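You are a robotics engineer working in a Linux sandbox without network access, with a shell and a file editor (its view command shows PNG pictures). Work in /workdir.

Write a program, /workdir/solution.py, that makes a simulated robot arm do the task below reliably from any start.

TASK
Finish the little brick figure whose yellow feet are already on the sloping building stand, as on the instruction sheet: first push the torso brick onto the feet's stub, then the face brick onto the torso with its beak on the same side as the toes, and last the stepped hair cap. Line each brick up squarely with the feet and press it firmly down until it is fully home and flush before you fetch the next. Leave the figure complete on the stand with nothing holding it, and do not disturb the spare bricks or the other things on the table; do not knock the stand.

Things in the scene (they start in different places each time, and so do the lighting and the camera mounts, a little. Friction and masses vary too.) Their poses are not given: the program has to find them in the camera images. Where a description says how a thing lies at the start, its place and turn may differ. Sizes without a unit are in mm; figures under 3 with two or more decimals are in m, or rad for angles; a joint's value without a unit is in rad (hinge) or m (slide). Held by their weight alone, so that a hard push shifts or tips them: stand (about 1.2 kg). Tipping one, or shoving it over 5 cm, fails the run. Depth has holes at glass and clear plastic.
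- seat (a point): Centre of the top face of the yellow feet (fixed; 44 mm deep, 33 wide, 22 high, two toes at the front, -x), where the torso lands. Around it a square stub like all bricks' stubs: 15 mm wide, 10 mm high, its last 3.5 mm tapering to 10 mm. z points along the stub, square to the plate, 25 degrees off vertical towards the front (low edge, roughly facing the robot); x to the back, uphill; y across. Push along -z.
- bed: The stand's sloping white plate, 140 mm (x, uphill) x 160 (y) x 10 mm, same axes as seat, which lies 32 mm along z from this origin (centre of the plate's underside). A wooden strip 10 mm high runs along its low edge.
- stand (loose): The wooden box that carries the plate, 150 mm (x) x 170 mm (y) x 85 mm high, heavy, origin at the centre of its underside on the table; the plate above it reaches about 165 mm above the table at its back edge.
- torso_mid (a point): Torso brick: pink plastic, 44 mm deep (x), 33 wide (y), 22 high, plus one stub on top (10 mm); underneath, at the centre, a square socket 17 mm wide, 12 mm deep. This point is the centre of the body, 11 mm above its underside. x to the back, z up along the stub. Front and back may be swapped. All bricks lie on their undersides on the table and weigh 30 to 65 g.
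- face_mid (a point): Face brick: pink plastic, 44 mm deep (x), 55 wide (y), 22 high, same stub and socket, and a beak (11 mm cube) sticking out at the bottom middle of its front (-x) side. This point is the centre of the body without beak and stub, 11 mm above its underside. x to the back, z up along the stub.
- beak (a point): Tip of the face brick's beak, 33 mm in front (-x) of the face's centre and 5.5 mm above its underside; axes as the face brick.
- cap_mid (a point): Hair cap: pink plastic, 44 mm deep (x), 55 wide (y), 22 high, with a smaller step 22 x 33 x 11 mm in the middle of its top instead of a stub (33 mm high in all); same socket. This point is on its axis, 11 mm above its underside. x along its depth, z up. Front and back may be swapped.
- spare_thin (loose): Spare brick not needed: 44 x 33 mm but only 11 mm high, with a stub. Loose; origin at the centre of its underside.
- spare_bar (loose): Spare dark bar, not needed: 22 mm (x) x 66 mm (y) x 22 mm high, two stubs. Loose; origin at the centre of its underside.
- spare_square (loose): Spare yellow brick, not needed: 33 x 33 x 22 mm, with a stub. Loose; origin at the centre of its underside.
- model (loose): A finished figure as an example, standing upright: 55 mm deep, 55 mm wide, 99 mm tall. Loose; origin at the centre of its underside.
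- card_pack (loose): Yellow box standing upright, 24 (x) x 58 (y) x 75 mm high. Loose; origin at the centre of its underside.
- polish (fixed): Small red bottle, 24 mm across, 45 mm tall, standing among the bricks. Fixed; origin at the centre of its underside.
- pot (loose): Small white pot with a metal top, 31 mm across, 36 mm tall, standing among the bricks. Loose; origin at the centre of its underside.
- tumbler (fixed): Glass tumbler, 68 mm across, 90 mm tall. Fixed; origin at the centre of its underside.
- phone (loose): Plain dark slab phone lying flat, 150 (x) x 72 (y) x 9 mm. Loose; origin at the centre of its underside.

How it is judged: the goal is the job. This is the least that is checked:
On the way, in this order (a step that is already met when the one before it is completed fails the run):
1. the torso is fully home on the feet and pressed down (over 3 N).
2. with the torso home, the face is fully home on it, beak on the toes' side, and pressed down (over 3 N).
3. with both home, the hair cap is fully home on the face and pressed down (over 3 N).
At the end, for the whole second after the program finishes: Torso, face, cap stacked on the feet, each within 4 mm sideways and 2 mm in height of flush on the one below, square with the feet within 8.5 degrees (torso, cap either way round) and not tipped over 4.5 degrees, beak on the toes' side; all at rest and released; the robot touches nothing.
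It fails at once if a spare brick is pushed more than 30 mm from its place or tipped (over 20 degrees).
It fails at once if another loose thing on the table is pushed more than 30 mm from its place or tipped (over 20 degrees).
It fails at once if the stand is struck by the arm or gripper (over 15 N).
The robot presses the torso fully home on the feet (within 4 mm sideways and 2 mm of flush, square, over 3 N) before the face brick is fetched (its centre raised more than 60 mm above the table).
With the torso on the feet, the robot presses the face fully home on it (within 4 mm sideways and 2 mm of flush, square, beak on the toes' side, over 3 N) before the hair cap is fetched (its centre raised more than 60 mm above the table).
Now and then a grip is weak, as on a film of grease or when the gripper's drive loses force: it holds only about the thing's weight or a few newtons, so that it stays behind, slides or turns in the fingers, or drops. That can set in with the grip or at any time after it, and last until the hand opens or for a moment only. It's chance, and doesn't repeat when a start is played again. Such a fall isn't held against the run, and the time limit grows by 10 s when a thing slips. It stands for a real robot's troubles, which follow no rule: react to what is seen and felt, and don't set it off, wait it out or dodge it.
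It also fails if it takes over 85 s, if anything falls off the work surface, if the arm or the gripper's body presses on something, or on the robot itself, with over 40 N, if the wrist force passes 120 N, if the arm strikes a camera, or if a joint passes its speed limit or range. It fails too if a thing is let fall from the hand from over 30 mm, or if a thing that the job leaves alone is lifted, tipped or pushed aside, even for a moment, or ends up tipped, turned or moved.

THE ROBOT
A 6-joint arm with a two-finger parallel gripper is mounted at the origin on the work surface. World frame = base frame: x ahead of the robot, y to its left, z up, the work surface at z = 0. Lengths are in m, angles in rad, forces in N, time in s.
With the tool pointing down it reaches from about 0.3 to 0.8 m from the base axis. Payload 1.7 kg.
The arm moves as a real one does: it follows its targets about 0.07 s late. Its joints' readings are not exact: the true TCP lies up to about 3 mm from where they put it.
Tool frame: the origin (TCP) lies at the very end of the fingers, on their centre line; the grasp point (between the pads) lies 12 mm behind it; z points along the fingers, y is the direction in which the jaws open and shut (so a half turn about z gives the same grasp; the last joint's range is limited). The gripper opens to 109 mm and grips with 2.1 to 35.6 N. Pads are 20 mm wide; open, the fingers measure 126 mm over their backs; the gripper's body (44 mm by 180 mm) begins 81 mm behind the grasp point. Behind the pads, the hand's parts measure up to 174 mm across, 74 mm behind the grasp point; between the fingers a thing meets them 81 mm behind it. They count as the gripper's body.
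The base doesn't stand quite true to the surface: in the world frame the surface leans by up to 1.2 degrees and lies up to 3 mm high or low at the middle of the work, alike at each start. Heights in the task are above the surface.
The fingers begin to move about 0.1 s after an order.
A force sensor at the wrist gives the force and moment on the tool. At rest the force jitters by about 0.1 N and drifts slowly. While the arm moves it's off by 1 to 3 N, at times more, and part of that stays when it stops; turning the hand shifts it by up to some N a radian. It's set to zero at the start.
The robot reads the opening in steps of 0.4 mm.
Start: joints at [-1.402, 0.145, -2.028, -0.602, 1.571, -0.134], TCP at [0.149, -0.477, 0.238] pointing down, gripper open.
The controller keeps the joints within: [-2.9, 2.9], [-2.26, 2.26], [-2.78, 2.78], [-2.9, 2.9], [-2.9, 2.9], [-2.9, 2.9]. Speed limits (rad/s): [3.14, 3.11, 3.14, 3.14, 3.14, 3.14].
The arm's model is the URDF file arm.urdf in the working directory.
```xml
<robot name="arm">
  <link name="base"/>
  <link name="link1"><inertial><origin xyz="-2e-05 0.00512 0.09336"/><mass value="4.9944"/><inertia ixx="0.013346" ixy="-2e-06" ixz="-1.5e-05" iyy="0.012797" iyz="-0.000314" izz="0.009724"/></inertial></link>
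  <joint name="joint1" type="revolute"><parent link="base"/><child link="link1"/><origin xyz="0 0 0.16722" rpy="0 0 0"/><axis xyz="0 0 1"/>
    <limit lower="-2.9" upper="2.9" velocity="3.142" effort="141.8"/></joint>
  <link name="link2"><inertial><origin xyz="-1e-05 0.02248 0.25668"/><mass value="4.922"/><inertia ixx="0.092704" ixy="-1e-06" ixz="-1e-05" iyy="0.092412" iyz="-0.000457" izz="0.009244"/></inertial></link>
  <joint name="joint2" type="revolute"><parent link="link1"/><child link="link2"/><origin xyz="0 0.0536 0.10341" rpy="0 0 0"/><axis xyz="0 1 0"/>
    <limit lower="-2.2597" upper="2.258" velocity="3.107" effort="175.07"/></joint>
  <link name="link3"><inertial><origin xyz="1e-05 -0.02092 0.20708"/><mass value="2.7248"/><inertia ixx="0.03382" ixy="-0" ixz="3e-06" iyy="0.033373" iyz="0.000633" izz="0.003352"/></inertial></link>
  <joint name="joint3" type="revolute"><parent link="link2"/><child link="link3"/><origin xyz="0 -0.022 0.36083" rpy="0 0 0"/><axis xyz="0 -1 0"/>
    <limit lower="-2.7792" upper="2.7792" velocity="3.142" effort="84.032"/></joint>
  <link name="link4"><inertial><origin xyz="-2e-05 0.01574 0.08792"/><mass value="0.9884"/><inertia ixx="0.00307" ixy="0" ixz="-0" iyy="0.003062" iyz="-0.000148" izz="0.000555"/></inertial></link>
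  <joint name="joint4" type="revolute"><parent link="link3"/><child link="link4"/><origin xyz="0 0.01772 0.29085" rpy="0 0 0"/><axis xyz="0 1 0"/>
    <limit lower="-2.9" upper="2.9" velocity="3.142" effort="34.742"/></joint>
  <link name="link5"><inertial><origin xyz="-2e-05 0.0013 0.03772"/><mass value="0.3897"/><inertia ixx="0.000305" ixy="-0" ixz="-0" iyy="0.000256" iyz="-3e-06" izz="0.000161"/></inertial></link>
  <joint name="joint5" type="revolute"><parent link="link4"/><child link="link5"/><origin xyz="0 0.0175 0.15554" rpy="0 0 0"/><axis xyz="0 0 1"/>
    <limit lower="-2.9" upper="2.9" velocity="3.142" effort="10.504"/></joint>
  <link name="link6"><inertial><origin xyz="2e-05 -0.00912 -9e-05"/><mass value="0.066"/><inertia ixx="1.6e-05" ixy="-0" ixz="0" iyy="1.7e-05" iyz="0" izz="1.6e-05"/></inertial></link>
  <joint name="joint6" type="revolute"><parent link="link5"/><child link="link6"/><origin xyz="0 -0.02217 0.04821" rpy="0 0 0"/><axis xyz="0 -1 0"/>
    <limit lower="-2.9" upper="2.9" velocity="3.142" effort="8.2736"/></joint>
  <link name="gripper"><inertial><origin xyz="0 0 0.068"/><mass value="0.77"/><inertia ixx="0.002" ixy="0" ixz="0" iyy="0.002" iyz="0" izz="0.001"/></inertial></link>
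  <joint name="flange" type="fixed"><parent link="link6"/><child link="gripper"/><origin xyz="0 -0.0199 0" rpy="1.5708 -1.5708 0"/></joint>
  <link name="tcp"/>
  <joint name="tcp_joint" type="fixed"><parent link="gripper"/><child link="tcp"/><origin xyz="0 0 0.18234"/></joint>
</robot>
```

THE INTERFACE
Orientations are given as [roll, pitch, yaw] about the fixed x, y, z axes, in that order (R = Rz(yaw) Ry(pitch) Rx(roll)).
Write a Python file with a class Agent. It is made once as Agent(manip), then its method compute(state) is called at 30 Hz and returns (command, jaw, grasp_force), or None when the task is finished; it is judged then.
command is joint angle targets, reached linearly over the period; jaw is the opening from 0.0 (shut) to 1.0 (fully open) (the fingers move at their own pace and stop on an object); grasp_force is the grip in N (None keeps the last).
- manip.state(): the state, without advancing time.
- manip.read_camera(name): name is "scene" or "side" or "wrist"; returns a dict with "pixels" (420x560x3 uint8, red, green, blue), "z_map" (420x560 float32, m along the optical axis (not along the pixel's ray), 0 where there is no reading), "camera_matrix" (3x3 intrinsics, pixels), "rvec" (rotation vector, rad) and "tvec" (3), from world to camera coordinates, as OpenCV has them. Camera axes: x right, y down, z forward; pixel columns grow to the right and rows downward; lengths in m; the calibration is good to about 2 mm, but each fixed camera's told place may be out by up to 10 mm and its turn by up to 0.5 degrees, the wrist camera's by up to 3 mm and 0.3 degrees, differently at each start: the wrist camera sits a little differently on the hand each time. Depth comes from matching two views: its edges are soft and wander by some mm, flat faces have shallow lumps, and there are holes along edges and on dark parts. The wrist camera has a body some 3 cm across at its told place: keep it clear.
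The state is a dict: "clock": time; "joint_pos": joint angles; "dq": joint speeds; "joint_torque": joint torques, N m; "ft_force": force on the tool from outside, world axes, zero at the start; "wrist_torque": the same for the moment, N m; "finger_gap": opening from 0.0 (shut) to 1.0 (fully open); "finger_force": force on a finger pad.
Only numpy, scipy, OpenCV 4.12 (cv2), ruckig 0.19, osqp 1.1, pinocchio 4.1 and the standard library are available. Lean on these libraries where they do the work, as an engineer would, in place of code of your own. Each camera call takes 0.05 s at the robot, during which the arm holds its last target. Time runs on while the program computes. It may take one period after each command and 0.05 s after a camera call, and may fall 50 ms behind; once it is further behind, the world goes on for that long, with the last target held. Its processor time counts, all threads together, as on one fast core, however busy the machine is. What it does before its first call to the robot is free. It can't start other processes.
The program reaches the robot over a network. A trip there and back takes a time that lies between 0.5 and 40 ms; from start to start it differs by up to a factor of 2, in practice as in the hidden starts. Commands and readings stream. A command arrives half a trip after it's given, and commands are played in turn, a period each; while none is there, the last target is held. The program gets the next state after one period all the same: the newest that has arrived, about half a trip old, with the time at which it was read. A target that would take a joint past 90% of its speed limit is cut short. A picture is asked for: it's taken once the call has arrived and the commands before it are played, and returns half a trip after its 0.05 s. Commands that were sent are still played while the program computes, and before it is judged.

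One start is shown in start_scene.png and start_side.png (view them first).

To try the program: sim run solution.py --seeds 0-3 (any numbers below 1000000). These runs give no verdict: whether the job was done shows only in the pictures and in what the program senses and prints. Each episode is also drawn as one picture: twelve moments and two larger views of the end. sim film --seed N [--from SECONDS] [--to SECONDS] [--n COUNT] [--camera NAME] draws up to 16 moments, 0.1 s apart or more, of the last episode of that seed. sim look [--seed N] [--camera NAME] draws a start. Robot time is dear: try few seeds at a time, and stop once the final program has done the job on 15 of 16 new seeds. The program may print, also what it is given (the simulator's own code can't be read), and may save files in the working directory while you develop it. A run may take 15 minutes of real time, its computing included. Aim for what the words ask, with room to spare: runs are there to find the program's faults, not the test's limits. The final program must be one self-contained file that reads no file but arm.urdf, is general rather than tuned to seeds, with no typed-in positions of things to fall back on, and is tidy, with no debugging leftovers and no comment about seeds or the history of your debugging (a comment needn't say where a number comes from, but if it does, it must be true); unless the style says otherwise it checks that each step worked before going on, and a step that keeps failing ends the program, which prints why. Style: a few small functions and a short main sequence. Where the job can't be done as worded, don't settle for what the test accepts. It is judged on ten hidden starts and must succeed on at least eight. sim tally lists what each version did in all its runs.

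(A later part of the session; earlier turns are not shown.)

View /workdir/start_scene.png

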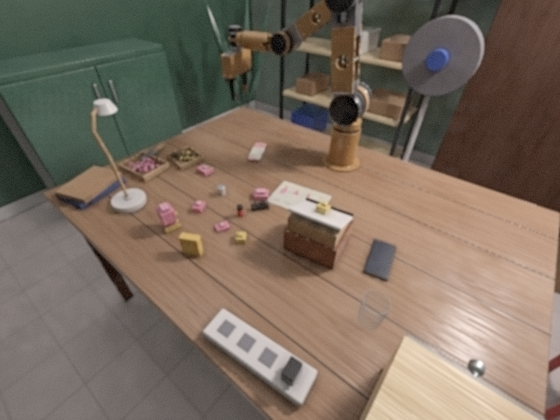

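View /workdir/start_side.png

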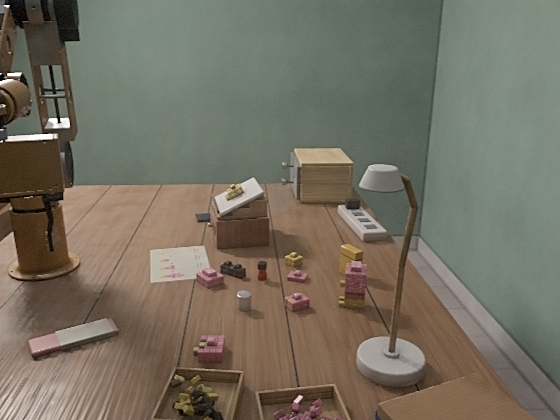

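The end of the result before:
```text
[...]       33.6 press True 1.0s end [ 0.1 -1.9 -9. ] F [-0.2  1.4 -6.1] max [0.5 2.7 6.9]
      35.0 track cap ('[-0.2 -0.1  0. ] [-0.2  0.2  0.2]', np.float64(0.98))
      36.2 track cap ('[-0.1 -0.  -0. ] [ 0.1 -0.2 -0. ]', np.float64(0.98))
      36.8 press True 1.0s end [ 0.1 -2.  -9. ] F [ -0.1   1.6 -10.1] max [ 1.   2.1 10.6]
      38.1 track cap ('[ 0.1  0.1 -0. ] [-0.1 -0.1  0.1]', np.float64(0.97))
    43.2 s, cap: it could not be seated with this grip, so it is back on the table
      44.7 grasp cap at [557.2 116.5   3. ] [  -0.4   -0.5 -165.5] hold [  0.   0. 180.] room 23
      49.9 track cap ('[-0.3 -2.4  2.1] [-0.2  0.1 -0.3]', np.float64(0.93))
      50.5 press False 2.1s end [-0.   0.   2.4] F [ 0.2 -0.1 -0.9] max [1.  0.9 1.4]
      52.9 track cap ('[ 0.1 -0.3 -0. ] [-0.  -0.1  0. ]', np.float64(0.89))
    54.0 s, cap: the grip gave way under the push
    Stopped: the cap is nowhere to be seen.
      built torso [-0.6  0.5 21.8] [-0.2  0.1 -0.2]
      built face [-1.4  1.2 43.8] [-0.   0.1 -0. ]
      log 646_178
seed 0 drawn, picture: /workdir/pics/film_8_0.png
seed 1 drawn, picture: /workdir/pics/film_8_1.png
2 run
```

```bash
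cd /workdir; python3 - <<'E'
import pickle,numpy as np
np.set_printoptions(precision=1, suppress=True, linewidth=150)
for n,ks in (('614_196',(0,1,2,3)),('646_178',(2,4))):
    L=pickle.load(open(f'dev/data/r_{n}.pkl','rb'))
    for k in ks: print(n,k); print(L['press'][k][::3])
    print([(round(s['clock'],1),round(s['finger_gap']*109,1),round(s['finger_force'])) for s,c in L['st'][::12]])
E
```

View /workdir/pics/film_8_0.png

View /workdir/pics/film_8_1.png

```text
614_196 0
[[ 11.1   0.   -0.1 -13.   -0.4   0.8 -12.1   0.    0.    0. ]
 [ 11.2   0.   -0.1 -13.    0.    0.5 -12.3   0.1  -0.5  -1.5]
 [ 11.3   0.   -0.1 -12.6   0.    0.4 -12.3   0.2  -0.3  -1.4]
 [ 11.4   0.   -0.1 -11.4   0.    0.3 -12.3   0.   -0.2  -1.2]
 [ 11.5   0.   -0.1 -10.2   1.1  -0.2 -13.2  -0.   -0.5  -0.8]
 [ 11.6   0.   -0.1  -9.    1.8  -0.6 -13.1   0.2  -0.5  -1.6]
 [ 11.7   0.   -0.1  -7.8   0.9  -0.8 -11.    0.8   0.2  -2. ]
 [ 11.8   0.   -0.1  -6.6   0.3  -0.6  -8.8   0.7  -0.   -1.4]
 [ 11.9   0.   -0.1  -5.4   0.1  -0.3  -7.    0.1  -0.   -1.1]
 [ 12.    0.   -0.1  -4.2   0.1  -0.2  -5.6   0.7  -0.5  -1.4]
 [ 12.1   0.   -0.1  -3.    0.1  -0.1  -4.4   0.5  -0.6  -1.2]
 [ 12.2   0.   -0.1  -1.8   0.1  -0.1  -3.1   0.6  -0.5  -1.6]
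 [ 12.3   0.   -0.1  -1.3   0.   -0.1  -1.9   0.2  -0.7  -1.3]
 [ 12.4   0.   -0.1  -0.8  -0.1  -0.   -1.1   0.1  -0.8  -1.6]
 [ 12.5   0.   -0.1  -0.3   0.   -0.1  -0.8   0.2  -0.7  -1.8]
 [ 12.6   0.   -0.1   0.2   0.1  -0.1  -0.4   0.3  -0.7  -1.5]
 [ 12.7   0.   -0.1   0.6   0.1  -0.1   0.1   0.1  -0.1  -2.9]
 [ 12.8   0.   -0.1   1.    0.5  -0.3   0.1  -0.8   0.7  -6.3]
 [ 12.9   0.   -0.1   1.2   0.6  -0.4   0.2  -0.7   0.5  -7.6]
 [ 13.    0.   -0.1   1.3   0.8  -0.4   0.3  -0.3   0.7  -8.6]
 [ 13.1   0.   -0.1   1.5   0.9  -0.5   0.4  -0.1   0.5  -8.8]
 [ 13.2   0.   -0.1   1.6   1.   -0.5   0.4  -0.3   0.5  -9.1]
 [ 13.3   0.   -0.1   1.7   1.1  -0.5   0.4  -0.3   0.7  -9.2]
 [ 13.4   0.   -0.1   1.8   1.2  -0.6   0.5  -0.2   0.6  -9.4]
 [ 13.5   0.   -0.1   1.9   1.3  -0.6   0.5  -0.3   0.5  -9.8]
 [ 13.6   0.   -0.1   2.    1.3  -0.6   0.5  -0.2   0.6  -9.9]]
614_196 1
[[ 23.1  -4.5   0.  -12.2  -6.1   1.7  -8.7   0.    0.    0. ]
 [ 23.2  -4.5   0.  -12.2  -5.9   1.4  -8.8  -1.1   0.2   1.1]
 [ 23.3  -4.5   0.  -11.8  -5.5   1.1  -9.4  -0.9  -0.2   1.4]
 [ 23.4  -4.5   0.  -10.6  -5.1   0.9  -9.8  -1.3  -0.2   1.6]
 [ 23.5  -4.5   0.   -9.4  -4.4   0.4 -10.6  -0.9  -0.5   1.5]
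 [ 23.6  -4.5   0.   -8.2  -3.7   0.  -11.3  -1.3  -0.1   1.9]
 [ 23.7  -4.5   0.   -7.   -3.   -0.4 -11.9  -1.1   0.    1.2]
 [ 23.8  -4.5   0.   -5.8  -2.6  -0.6 -10.9  -0.6  -0.1   1.2]
 [ 23.9  -4.5   0.   -4.6  -2.7  -0.6  -8.7   0.   -0.1   1.4]
 [ 24.   -4.5   0.   -3.7  -3.2  -0.4  -6.5  -0.9   0.5  -2. ]
 [ 24.1  -4.5   0.   -2.5  -3.7  -0.2  -4.7  -0.4  -0.1   0.8]
 [ 24.2  -4.5   0.   -1.5  -3.8  -0.1  -3.4   1.    0.   -0.8]
 [ 24.3  -4.5   0.   -1.2  -3.4  -0.3  -2.9   1.4   1.   -2.7]
 [ 24.4  -4.4   0.   -0.9  -3.3  -0.4  -2.7   1.8   1.   -3.4]
 [ 24.5  -4.3   0.   -0.7  -3.2  -0.4  -2.5   2.5   0.9  -4.5]
 [ 24.6  -4.1   0.   -0.5  -3.1  -0.5  -2.4   2.7   0.9  -4.7]
 [ 24.7  -4.    0.   -0.4  -3.   -0.5  -2.3   2.8   1.5  -5.4]
 [ 24.8  -3.9   0.1  -0.2  -2.9  -0.5  -2.2   3.4   1.1  -5.7]
 [ 24.9  -3.7   0.1  -0.1  -2.8  -0.6  -2.    3.5   1.3  -6. ]
 [ 25.   -3.5   0.1   0.   -2.8  -0.6  -2.    3.8   1.5  -6.5]
 [ 25.1  -3.3   0.2   0.1  -2.7  -0.6  -1.9   4.1   1.8  -7.2]
 [ 25.2  -3.1   0.2   0.2  -2.7  -0.7  -1.8   4.6   1.8  -7.7]]
614_196 2
[[ 34.5  -0.1   0.  -13.   -0.9   1.1 -11.7   0.    0.    0. ]
 [ 34.6  -0.1   0.  -13.   -0.2   0.6 -12.1   0.    0.3  -1.2]
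 [ 34.7  -0.1   0.  -12.6  -0.1   0.5 -12.2   0.    0.1  -1. ]
 [ 34.8  -0.1   0.  -11.4  -0.1   0.4 -12.2  -0.1  -0.3  -0.8]
 [ 34.9  -0.1   0.  -10.2   0.7   0.  -12.9  -0.3  -0.7  -1.1]
 [ 35.   -0.1   0.   -9.    1.4  -0.4 -13.   -0.1   0.2  -0.5]
 [ 35.1  -0.1   0.   -7.8   0.7  -0.6 -11.1   0.7   0.4  -0.5]
 [ 35.2  -0.1   0.   -6.6   0.2  -0.3  -8.8   0.2   0.1  -1. ]
 [ 35.3  -0.1   0.   -5.4   0.   -0.1  -7.   -0.4   0.3  -1.6]
 [ 35.4  -0.1   0.   -4.2  -0.   -0.   -5.6   0.    0.1  -0.9]
 [ 35.5  -0.1   0.   -3.   -0.    0.   -4.3   0.    0.5  -1. ]
 [ 35.6  -0.1   0.   -1.8  -0.    0.   -3.1   0.3   0.4  -0.8]
 [ 35.7  -0.1   0.   -1.3  -0.1   0.   -1.9   0.2  -0.1  -0.7]
 [ 35.8  -0.1   0.   -0.8  -0.2   0.1  -1.1   0.   -0.2  -0.8]
 [ 35.9  -0.1   0.   -0.3  -0.1   0.   -0.8   0.    0.2  -1.1]
 [ 36.   -0.1   0.    0.2  -0.    0.   -0.4   0.    0.3  -1. ]
 [ 36.1  -0.1   0.    0.7  -0.    0.    0.1  -0.   -0.   -1. ]
 [ 36.2  -0.1   0.    1.2  -0.1   0.    0.7  -0.2   0.1  -1.1]
 [ 36.3  -0.1   0.    1.7   0.1  -0.    1.   -0.3   0.2  -2.6]
 [ 36.4  -0.1   0.    2.1   0.3  -0.1   1.3  -0.2   0.3  -2.8]
 [ 36.5  -0.1   0.    2.5   0.3  -0.1   1.7   0.1   0.2  -2.9]
 [ 36.6  -0.1   0.    2.9   0.2  -0.1   2.2   0.2  -0.3  -3. ]]
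614_196 3
[[ 43.7  -0.    0.  -13.   -4.3   0.4  -9.5   0.    0.    0. ]
 [ 43.8  -0.    0.  -13.   -2.5  -0.1 -10.6   0.6  -0.6  -1. ]
 [ 43.9  -0.    0.  -12.6  -1.9  -0.1 -11.1   0.4  -0.2  -0.7]
 [ 44.   -0.    0.  -11.4  -1.   -0.1 -11.8   0.3  -0.2  -0.8]
 [ 44.1  -0.    0.  -10.2   0.3  -0.1 -12.6   0.5  -0.6  -1.1]
 [ 44.2  -0.    0.   -9.    1.4  -0.2 -13.    0.7  -0.4  -0.7]
 [ 44.3  -0.    0.   -7.8   1.2  -0.1 -11.3   0.2  -0.4  -0.8]
 [ 44.4  -0.    0.   -6.6   0.5  -0.   -9.   -0.2  -0.5  -0.8]
 [ 44.5  -0.    0.   -5.4   0.2   0.   -7.1   0.9  -0.8  -0.7]
 [ 44.6  -0.    0.   -4.2   0.1   0.1  -5.7   0.8   0.1  -0.9]
 [ 44.7  -0.    0.   -3.    0.    0.   -4.4   0.6  -0.1  -0.5]
 [ 44.8  -0.    0.   -1.8   0.    0.   -3.1   0.2  -0.4  -0.8]
 [ 44.9  -0.    0.   -1.3  -0.    0.   -1.9   0.4  -0.8  -0.9]
 [ 45.   -0.    0.   -0.8  -0.1   0.   -1.1   0.7  -0.2  -0.9]
 [ 45.1  -0.    0.   -0.3  -0.    0.   -0.8   0.5  -0.2  -0.9]
 [ 45.2  -0.    0.    0.2   0.1   0.   -0.4   0.3  -0.   -1. ]
 [ 45.3  -0.    0.    0.7   0.   -0.    0.1   0.3  -0.4  -0.6]
 [ 45.4  -0.    0.    1.2  -0.   -0.    0.6   0.4  -0.2  -0.7]
 [ 45.5  -0.    0.    1.6   0.   -0.    1.1  -0.1  -0.1  -2.1]
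 [ 45.6  -0.    0.    2.    0.4  -0.2   1.1  -0.4   0.2  -4.5]
 [ 45.7  -0.    0.    2.2   0.6  -0.4   1.1  -0.7   0.   -6.7]
 [ 45.8  -0.    0.    2.4   0.8  -0.5   1.2  -0.9   0.5  -8.5]
 [ 45.9  -0.1   0.    2.5   0.9  -0.5   1.2  -1.    0.3  -8.8]
 [ 46.   -0.1   0.    2.5   0.9  -0.6   1.2  -0.8   0.4  -9.1]
 [ 46.1  -0.1   0.    2.6   1.   -0.6   1.2  -0.5   0.8  -9. ]
 [ 46.2  -0.1   0.    2.7   1.   -0.6   1.2  -0.1   1.   -9.1]]
[(0.0, 109.0, 0), (0.5, 109.0, 0), (0.9, 109.0, 0), (1.3, 109.0, 0), (1.7, 109.0, 0), (2.2, 109.0, 0), (2.6, 109.0, 0), (3.0, 109.0, 0), (3.6, 109.0, 0), (4.0, 109.0, 0), (4.4, 109.0, 0), (4.8, 109.0, 0), (5.4, 85.5, 0), (5.8, 50.9, 0), (6.2, 50.9, 0), (6.6, 50.9, 0), (7.0, 50.9, 0), (7.4, 50.9, 0), (7.8, 49.7, 0), (8.2, 33.0, 30), (8.6, 33.0, 30), (9.0, 33.0, 30), (9.4, 33.0, 30), (9.8, 33.0, 30), (10.2, 33.0, 30), (10.7, 33.0, 30), (11.1, 33.0, 30), (11.4, 33.0, 30), (11.8, 33.0, 30), (12.2, 33.0, 30), (12.7, 33.0, 30), (13.1, 33.0, 30), (13.4, 33.0, 30), (13.8, 33.0, 30), (14.3, 49.7, 0), (14.7, 50.9, 0), (15.1, 50.9, 0), (15.9, 50.9, 0), (16.3, 104.6, 0), (16.7, 109.0, 0), (17.3, 109.0, 0), (17.7, 74.0, 0), (18.1, 73.2, 0), (18.5, 73.2, 0), (18.9, 73.2, 0), (19.3, 73.2, 0), (19.7, 73.2, 0), (20.1, 54.9, 18), (20.5, 54.9, 30), (20.9, 54.9, 30), (21.3, 54.9, 30), (21.7, 54.9, 30), (22.1, 54.9, 30), (22.5, 54.9, 30), (23.0, 54.9, 30), (23.4, 54.9, 30), (23.8, 54.9, 30), (24.2, 54.9, 30), (24.6, 54.9, 30), (25.0, 54.9, 30), (25.4, 54.9, 30), (25.9, 63.6, 0), (26.3, 72.8, 0), (26.7, 72.8, 0), (27.1, 72.8, 0), (27.7, 107.0, 0), (28.1, 109.0, 0), (28.5, 109.0, 0), (29.1, 85.5, 0), (29.5, 73.2, 0), (29.9, 73.2, 0), (30.3, 73.2, 0), (30.7, 73.2, 0), (31.1, 73.2, 0), (31.5, 54.9, 30), (31.9, 54.9, 18), (32.3, 54.9, 18), (32.7, 54.9, 18), (33.1, 54.9, 18), (33.5, 54.9, 18), (33.9, 54.9, 18), (34.4, 54.9, 18), (34.8, 54.9, 18), (35.2, 54.9, 18), (35.6, 54.9, 18), (36.0, 54.9, 18), (36.4, 54.9, 18), (36.8, 54.9, 18), (37.2, 63.6, 0), (37.6, 72.8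, 0), (38.0, 72.8, 0), (38.4, 96.3, 0), (38.8, 109.0, 0), (39.2, 109.0, 0), (39.9, 95.9, 0), (40.3, 73.2, 0), (40.7, 73.2, 0), (41.1, 73.2, 0), (41.5, 73.2, 0), (41.9, 54.9, 30), (42.3, 54.9, 30), (42.7, 54.9, 30), (43.1, 54.9, 30), (43.6, 54.9, 30), (44.0, 54.9, 30), (44.4, 54.9, 30), (44.8, 54.9, 30), (45.2, 54.9, 30), (45.6, 54.9, 30), (46.0, 54.9, 30), (46.4, 54.9, 30), (46.8, 59.3, 0), (47.2, 72.8, 0), (47.6, 72.8, 0), (48.0, 72.8, 0)]
646_178 2
[[ 33.6  -0.    0.1 -13.    2.2   3.5  -9.7   0.    0.    0. ]
 [ 33.8  -0.    0.1 -13.    1.4   2.7  -9.9  -0.1   0.3   3.1]
 [ 33.9  -0.    0.1 -12.6   0.8   2.2 -10.4   0.1  -0.4   2.9]
 [ 34.   -0.    0.1 -11.4   0.4   1.1 -11.4   0.4   0.2   3. ]
 [ 34.   -0.    0.1 -10.2   0.1   0.3 -11.8   0.2   0.4   2.8]
 [ 34.1  -0.    0.1  -9.    0.   -0.9 -12.4   0.2   0.2   2.8]
 [ 34.2  -0.    0.1  -7.8  -0.   -1.1 -11.2   0.2   0.2   2.2]
 [ 34.4  -0.    0.1  -7.    0.   -0.9  -9.4   0.5   2.   -4.7]
 [ 34.5  -0.    0.1  -6.9   0.1  -1.8  -9.   -0.2   1.6  -6.7]
 [ 34.5  -0.    0.2  -6.9   0.1  -1.9  -9.   -0.1   1.5  -6. ]]
646_178 4
[[ 50.5  -0.    0.  -13.   -4.5  -0.6  -9.2   0.    0.    0. ]
 [ 50.6  -0.    0.  -13.   -2.7  -0.3 -10.1   0.2  -0.   -0.8]
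 [ 50.7  -0.    0.  -12.6  -1.7  -0.2 -11.    0.1  -0.1  -0.5]
 [ 50.8  -0.    0.  -11.4  -0.9  -0.1 -11.8  -0.3  -0.1  -0.4]
 [ 50.9  -0.    0.  -10.2   0.5  -0.  -12.8   0.6  -0.5  -1.1]
 [ 51.   -0.    0.   -9.    1.6   0.  -13.1  -0.1  -0.4  -1.4]
 [ 51.1  -0.    0.   -7.8   1.2   0.  -11.3   0.3  -0.6  -0.7]
 [ 51.2  -0.    0.   -6.6   0.5   0.   -8.9   0.   -0.6  -0.3]
 [ 51.3  -0.    0.   -5.4   0.2   0.   -7.1  -0.1  -0.9  -0.4]
 [ 51.4  -0.    0.   -4.2   0.1   0.   -5.6   0.1  -0.   -0.8]
 [ 51.5  -0.    0.   -3.    0.    0.   -4.4   0.1   0.1  -0.9]
 [ 51.6  -0.    0.   -1.8   0.    0.   -3.1  -0.1  -0.4  -0.9]
 [ 51.7  -0.    0.   -1.3  -0.    0.   -1.9   0.    0.2  -0.4]
 [ 51.8  -0.    0.   -0.8  -0.2   0.   -1.1  -0.2  -0.7  -0.8]
 [ 51.9  -0.    0.   -0.3  -0.    0.   -0.9  -0.1  -0.2  -1. ]
 [ 52.   -0.    0.    0.1   0.    0.   -0.5  -0.1  -0.3  -0.9]
 [ 52.1  -0.    0.    0.6   0.    0.    0.   -0.4  -0.1  -0.8]
 [ 52.2  -0.    0.    1.1  -0.    0.    0.6   0.   -0.2  -1. ]
 [ 52.3  -0.    0.    1.6  -0.    0.    1.1  -0.2  -0.3  -0.8]
 [ 52.4  -0.    0.    2.1  -0.    0.    1.6   0.1  -0.3  -0.8]
 [ 52.5  -0.    0.    2.6  -0.    0.    2.1  -0.3  -0.2  -0.8]]
[(0.0, 109.0, 0), (0.5, 109.0, 0), (0.9, 109.0, 0), (1.3, 109.0, 0), (1.8, 109.0, 0), (2.2, 109.0, 0), (2.6, 109.0, 0), (3.0, 109.0, 0), (3.8, 109.0, 0), (4.2, 109.0, 0), (4.6, 109.0, 0), (5.2, 109.0, 0), (5.5, 59.3, 0), (6.0, 50.9, 0), (6.3, 50.9, 0), (6.8, 50.9, 0), (7.2, 50.9, 0), (7.5, 46.5, 0), (8.0, 33.0, 4), (8.3, 33.0, 30), (8.8, 33.0, 30), (9.2, 33.0, 30), (9.6, 33.0, 30), (9.9, 33.0, 30), (10.4, 33.0, 30), (10.8, 33.0, 30), (11.2, 33.0, 30), (11.6, 33.0, 30), (12.0, 33.0, 30), (12.4, 33.0, 30), (12.8, 33.0, 30), (13.3, 33.0, 30), (13.7, 50.9, 0), (14.1, 50.9, 0), (14.5, 50.9, 0), (15.1, 74.4, 0), (15.5, 109.0, 0), (15.9, 109.0, 0), (16.5, 104.6, 0), (16.9, 73.2, 0), (17.3, 73.2, 0), (17.7, 73.2, 0), (18.1, 73.2, 0), (18.5, 73.2, 0), (18.9, 54.9, 23), (19.3, 54.9, 30), (19.7, 54.9, 30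), (20.1, 54.9, 30), (20.5, 54.9, 30), (20.9, 54.9, 30), (21.3, 54.9, 30), (21.8, 54.9, 30), (22.2, 54.9, 30), (22.6, 54.9, 30), (23.0, 54.9, 30), (23.4, 54.9, 30), (23.8, 54.9, 30), (24.2, 54.9, 30), (24.6, 70.4, 0), (25.0, 72.8, 0), (25.4, 72.8, 0), (26.0, 72.8, 0), (26.4, 108.6, 0), (26.8, 109.0, 0), (27.2, 109.0, 0), (27.8, 85.5, 0), (28.1, 62.1, 0), (28.6, 62.1, 0), (28.9, 62.1, 0), (29.4, 62.1, 0), (29.8, 62.1, 0), (30.1, 62.1, 0), (30.6, 43.8, 30), (30.9, 43.8, 30), (31.4, 43.8, 30), (31.8, 43.8, 30), (32.1, 43.8, 30), (32.5, 43.8, 30), (33.0, 43.8, 30), (33.4, 43.8, 30), (33.8, 43.8, 30), (34.2, 43.8, 30), (34.6, 43.8, 30), (35.1, 43.8, 30), (35.5, 43.8, 30), (35.9, 43.8, 30), (36.3, 43.8, 30), (36.7, 43.8, 30), (37.1, 43.8, 30), (37.5, 43.8, 30), (37.9, 43.8, 30), (38.4, 43.8, 30), (38.8, 43.8, 30), (39.2, 43.8, 30), (39.6, 43.8, 30), (40.0, 43.8, 30), (40.4, 43.8, 30), (40.8, 43.8, 30), (41.2, 43.8, 30), (41.6, 43.8, 33), (42.0, 76.0, 4), (42.4, 79.6, 2), (42.8, 79.6, 0), (43.2, 79.6, 0), (43.6, 108.2, 0), (44.0, 109.0, 0), (44.4, 109.0, 0), (45.0, 107.8, 0), (45.4, 73.2, 0), (45.8, 73.2, 0), (46.2, 73.2, 0), (46.6, 73.2, 0), (47.0, 73.2, 0), (47.4, 72.0, 0), (47.8, 54.9, 19), (48.2, 54.9, 18), (48.6, 54.9, 18), (49.0, 54.9, 18), (49.4, 54.9, 18), (49.8, 54.9, 18), (50.2, 54.9, 18), (50.6, 54.9, 18), (51.0, 54.9, 18), (51.4, 54.9, 18), (51.8, 54.9, 18), (52.2, 54.9, 18), (52.6, 54.9, 18), (53.1, 56.1, 0), (53.5, 72.8, 0), (53.9, 72.8, 0), (54.3, 86.3, 0), (54.7, 109.0, 0), (55.1, 109.0, 0), (56.2, 109.0, 0), (56.6, 109.0, 0), (57.0, 109.0, 0), (57.7, 109.0, 0), (58.1, 109.0, 0), (58.5, 109.0, 0), (58.9, 109.0, 0), (59.4, 109.0, 0), (59.8, 109.0, 0), (60.2, 109.0, 0), (60.6, 109.0, 0), (61.1, 109.0, 0), (61.5, 109.0, 0), (61.9, 109.0, 0), (62.3, 109.0, 0)]
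```

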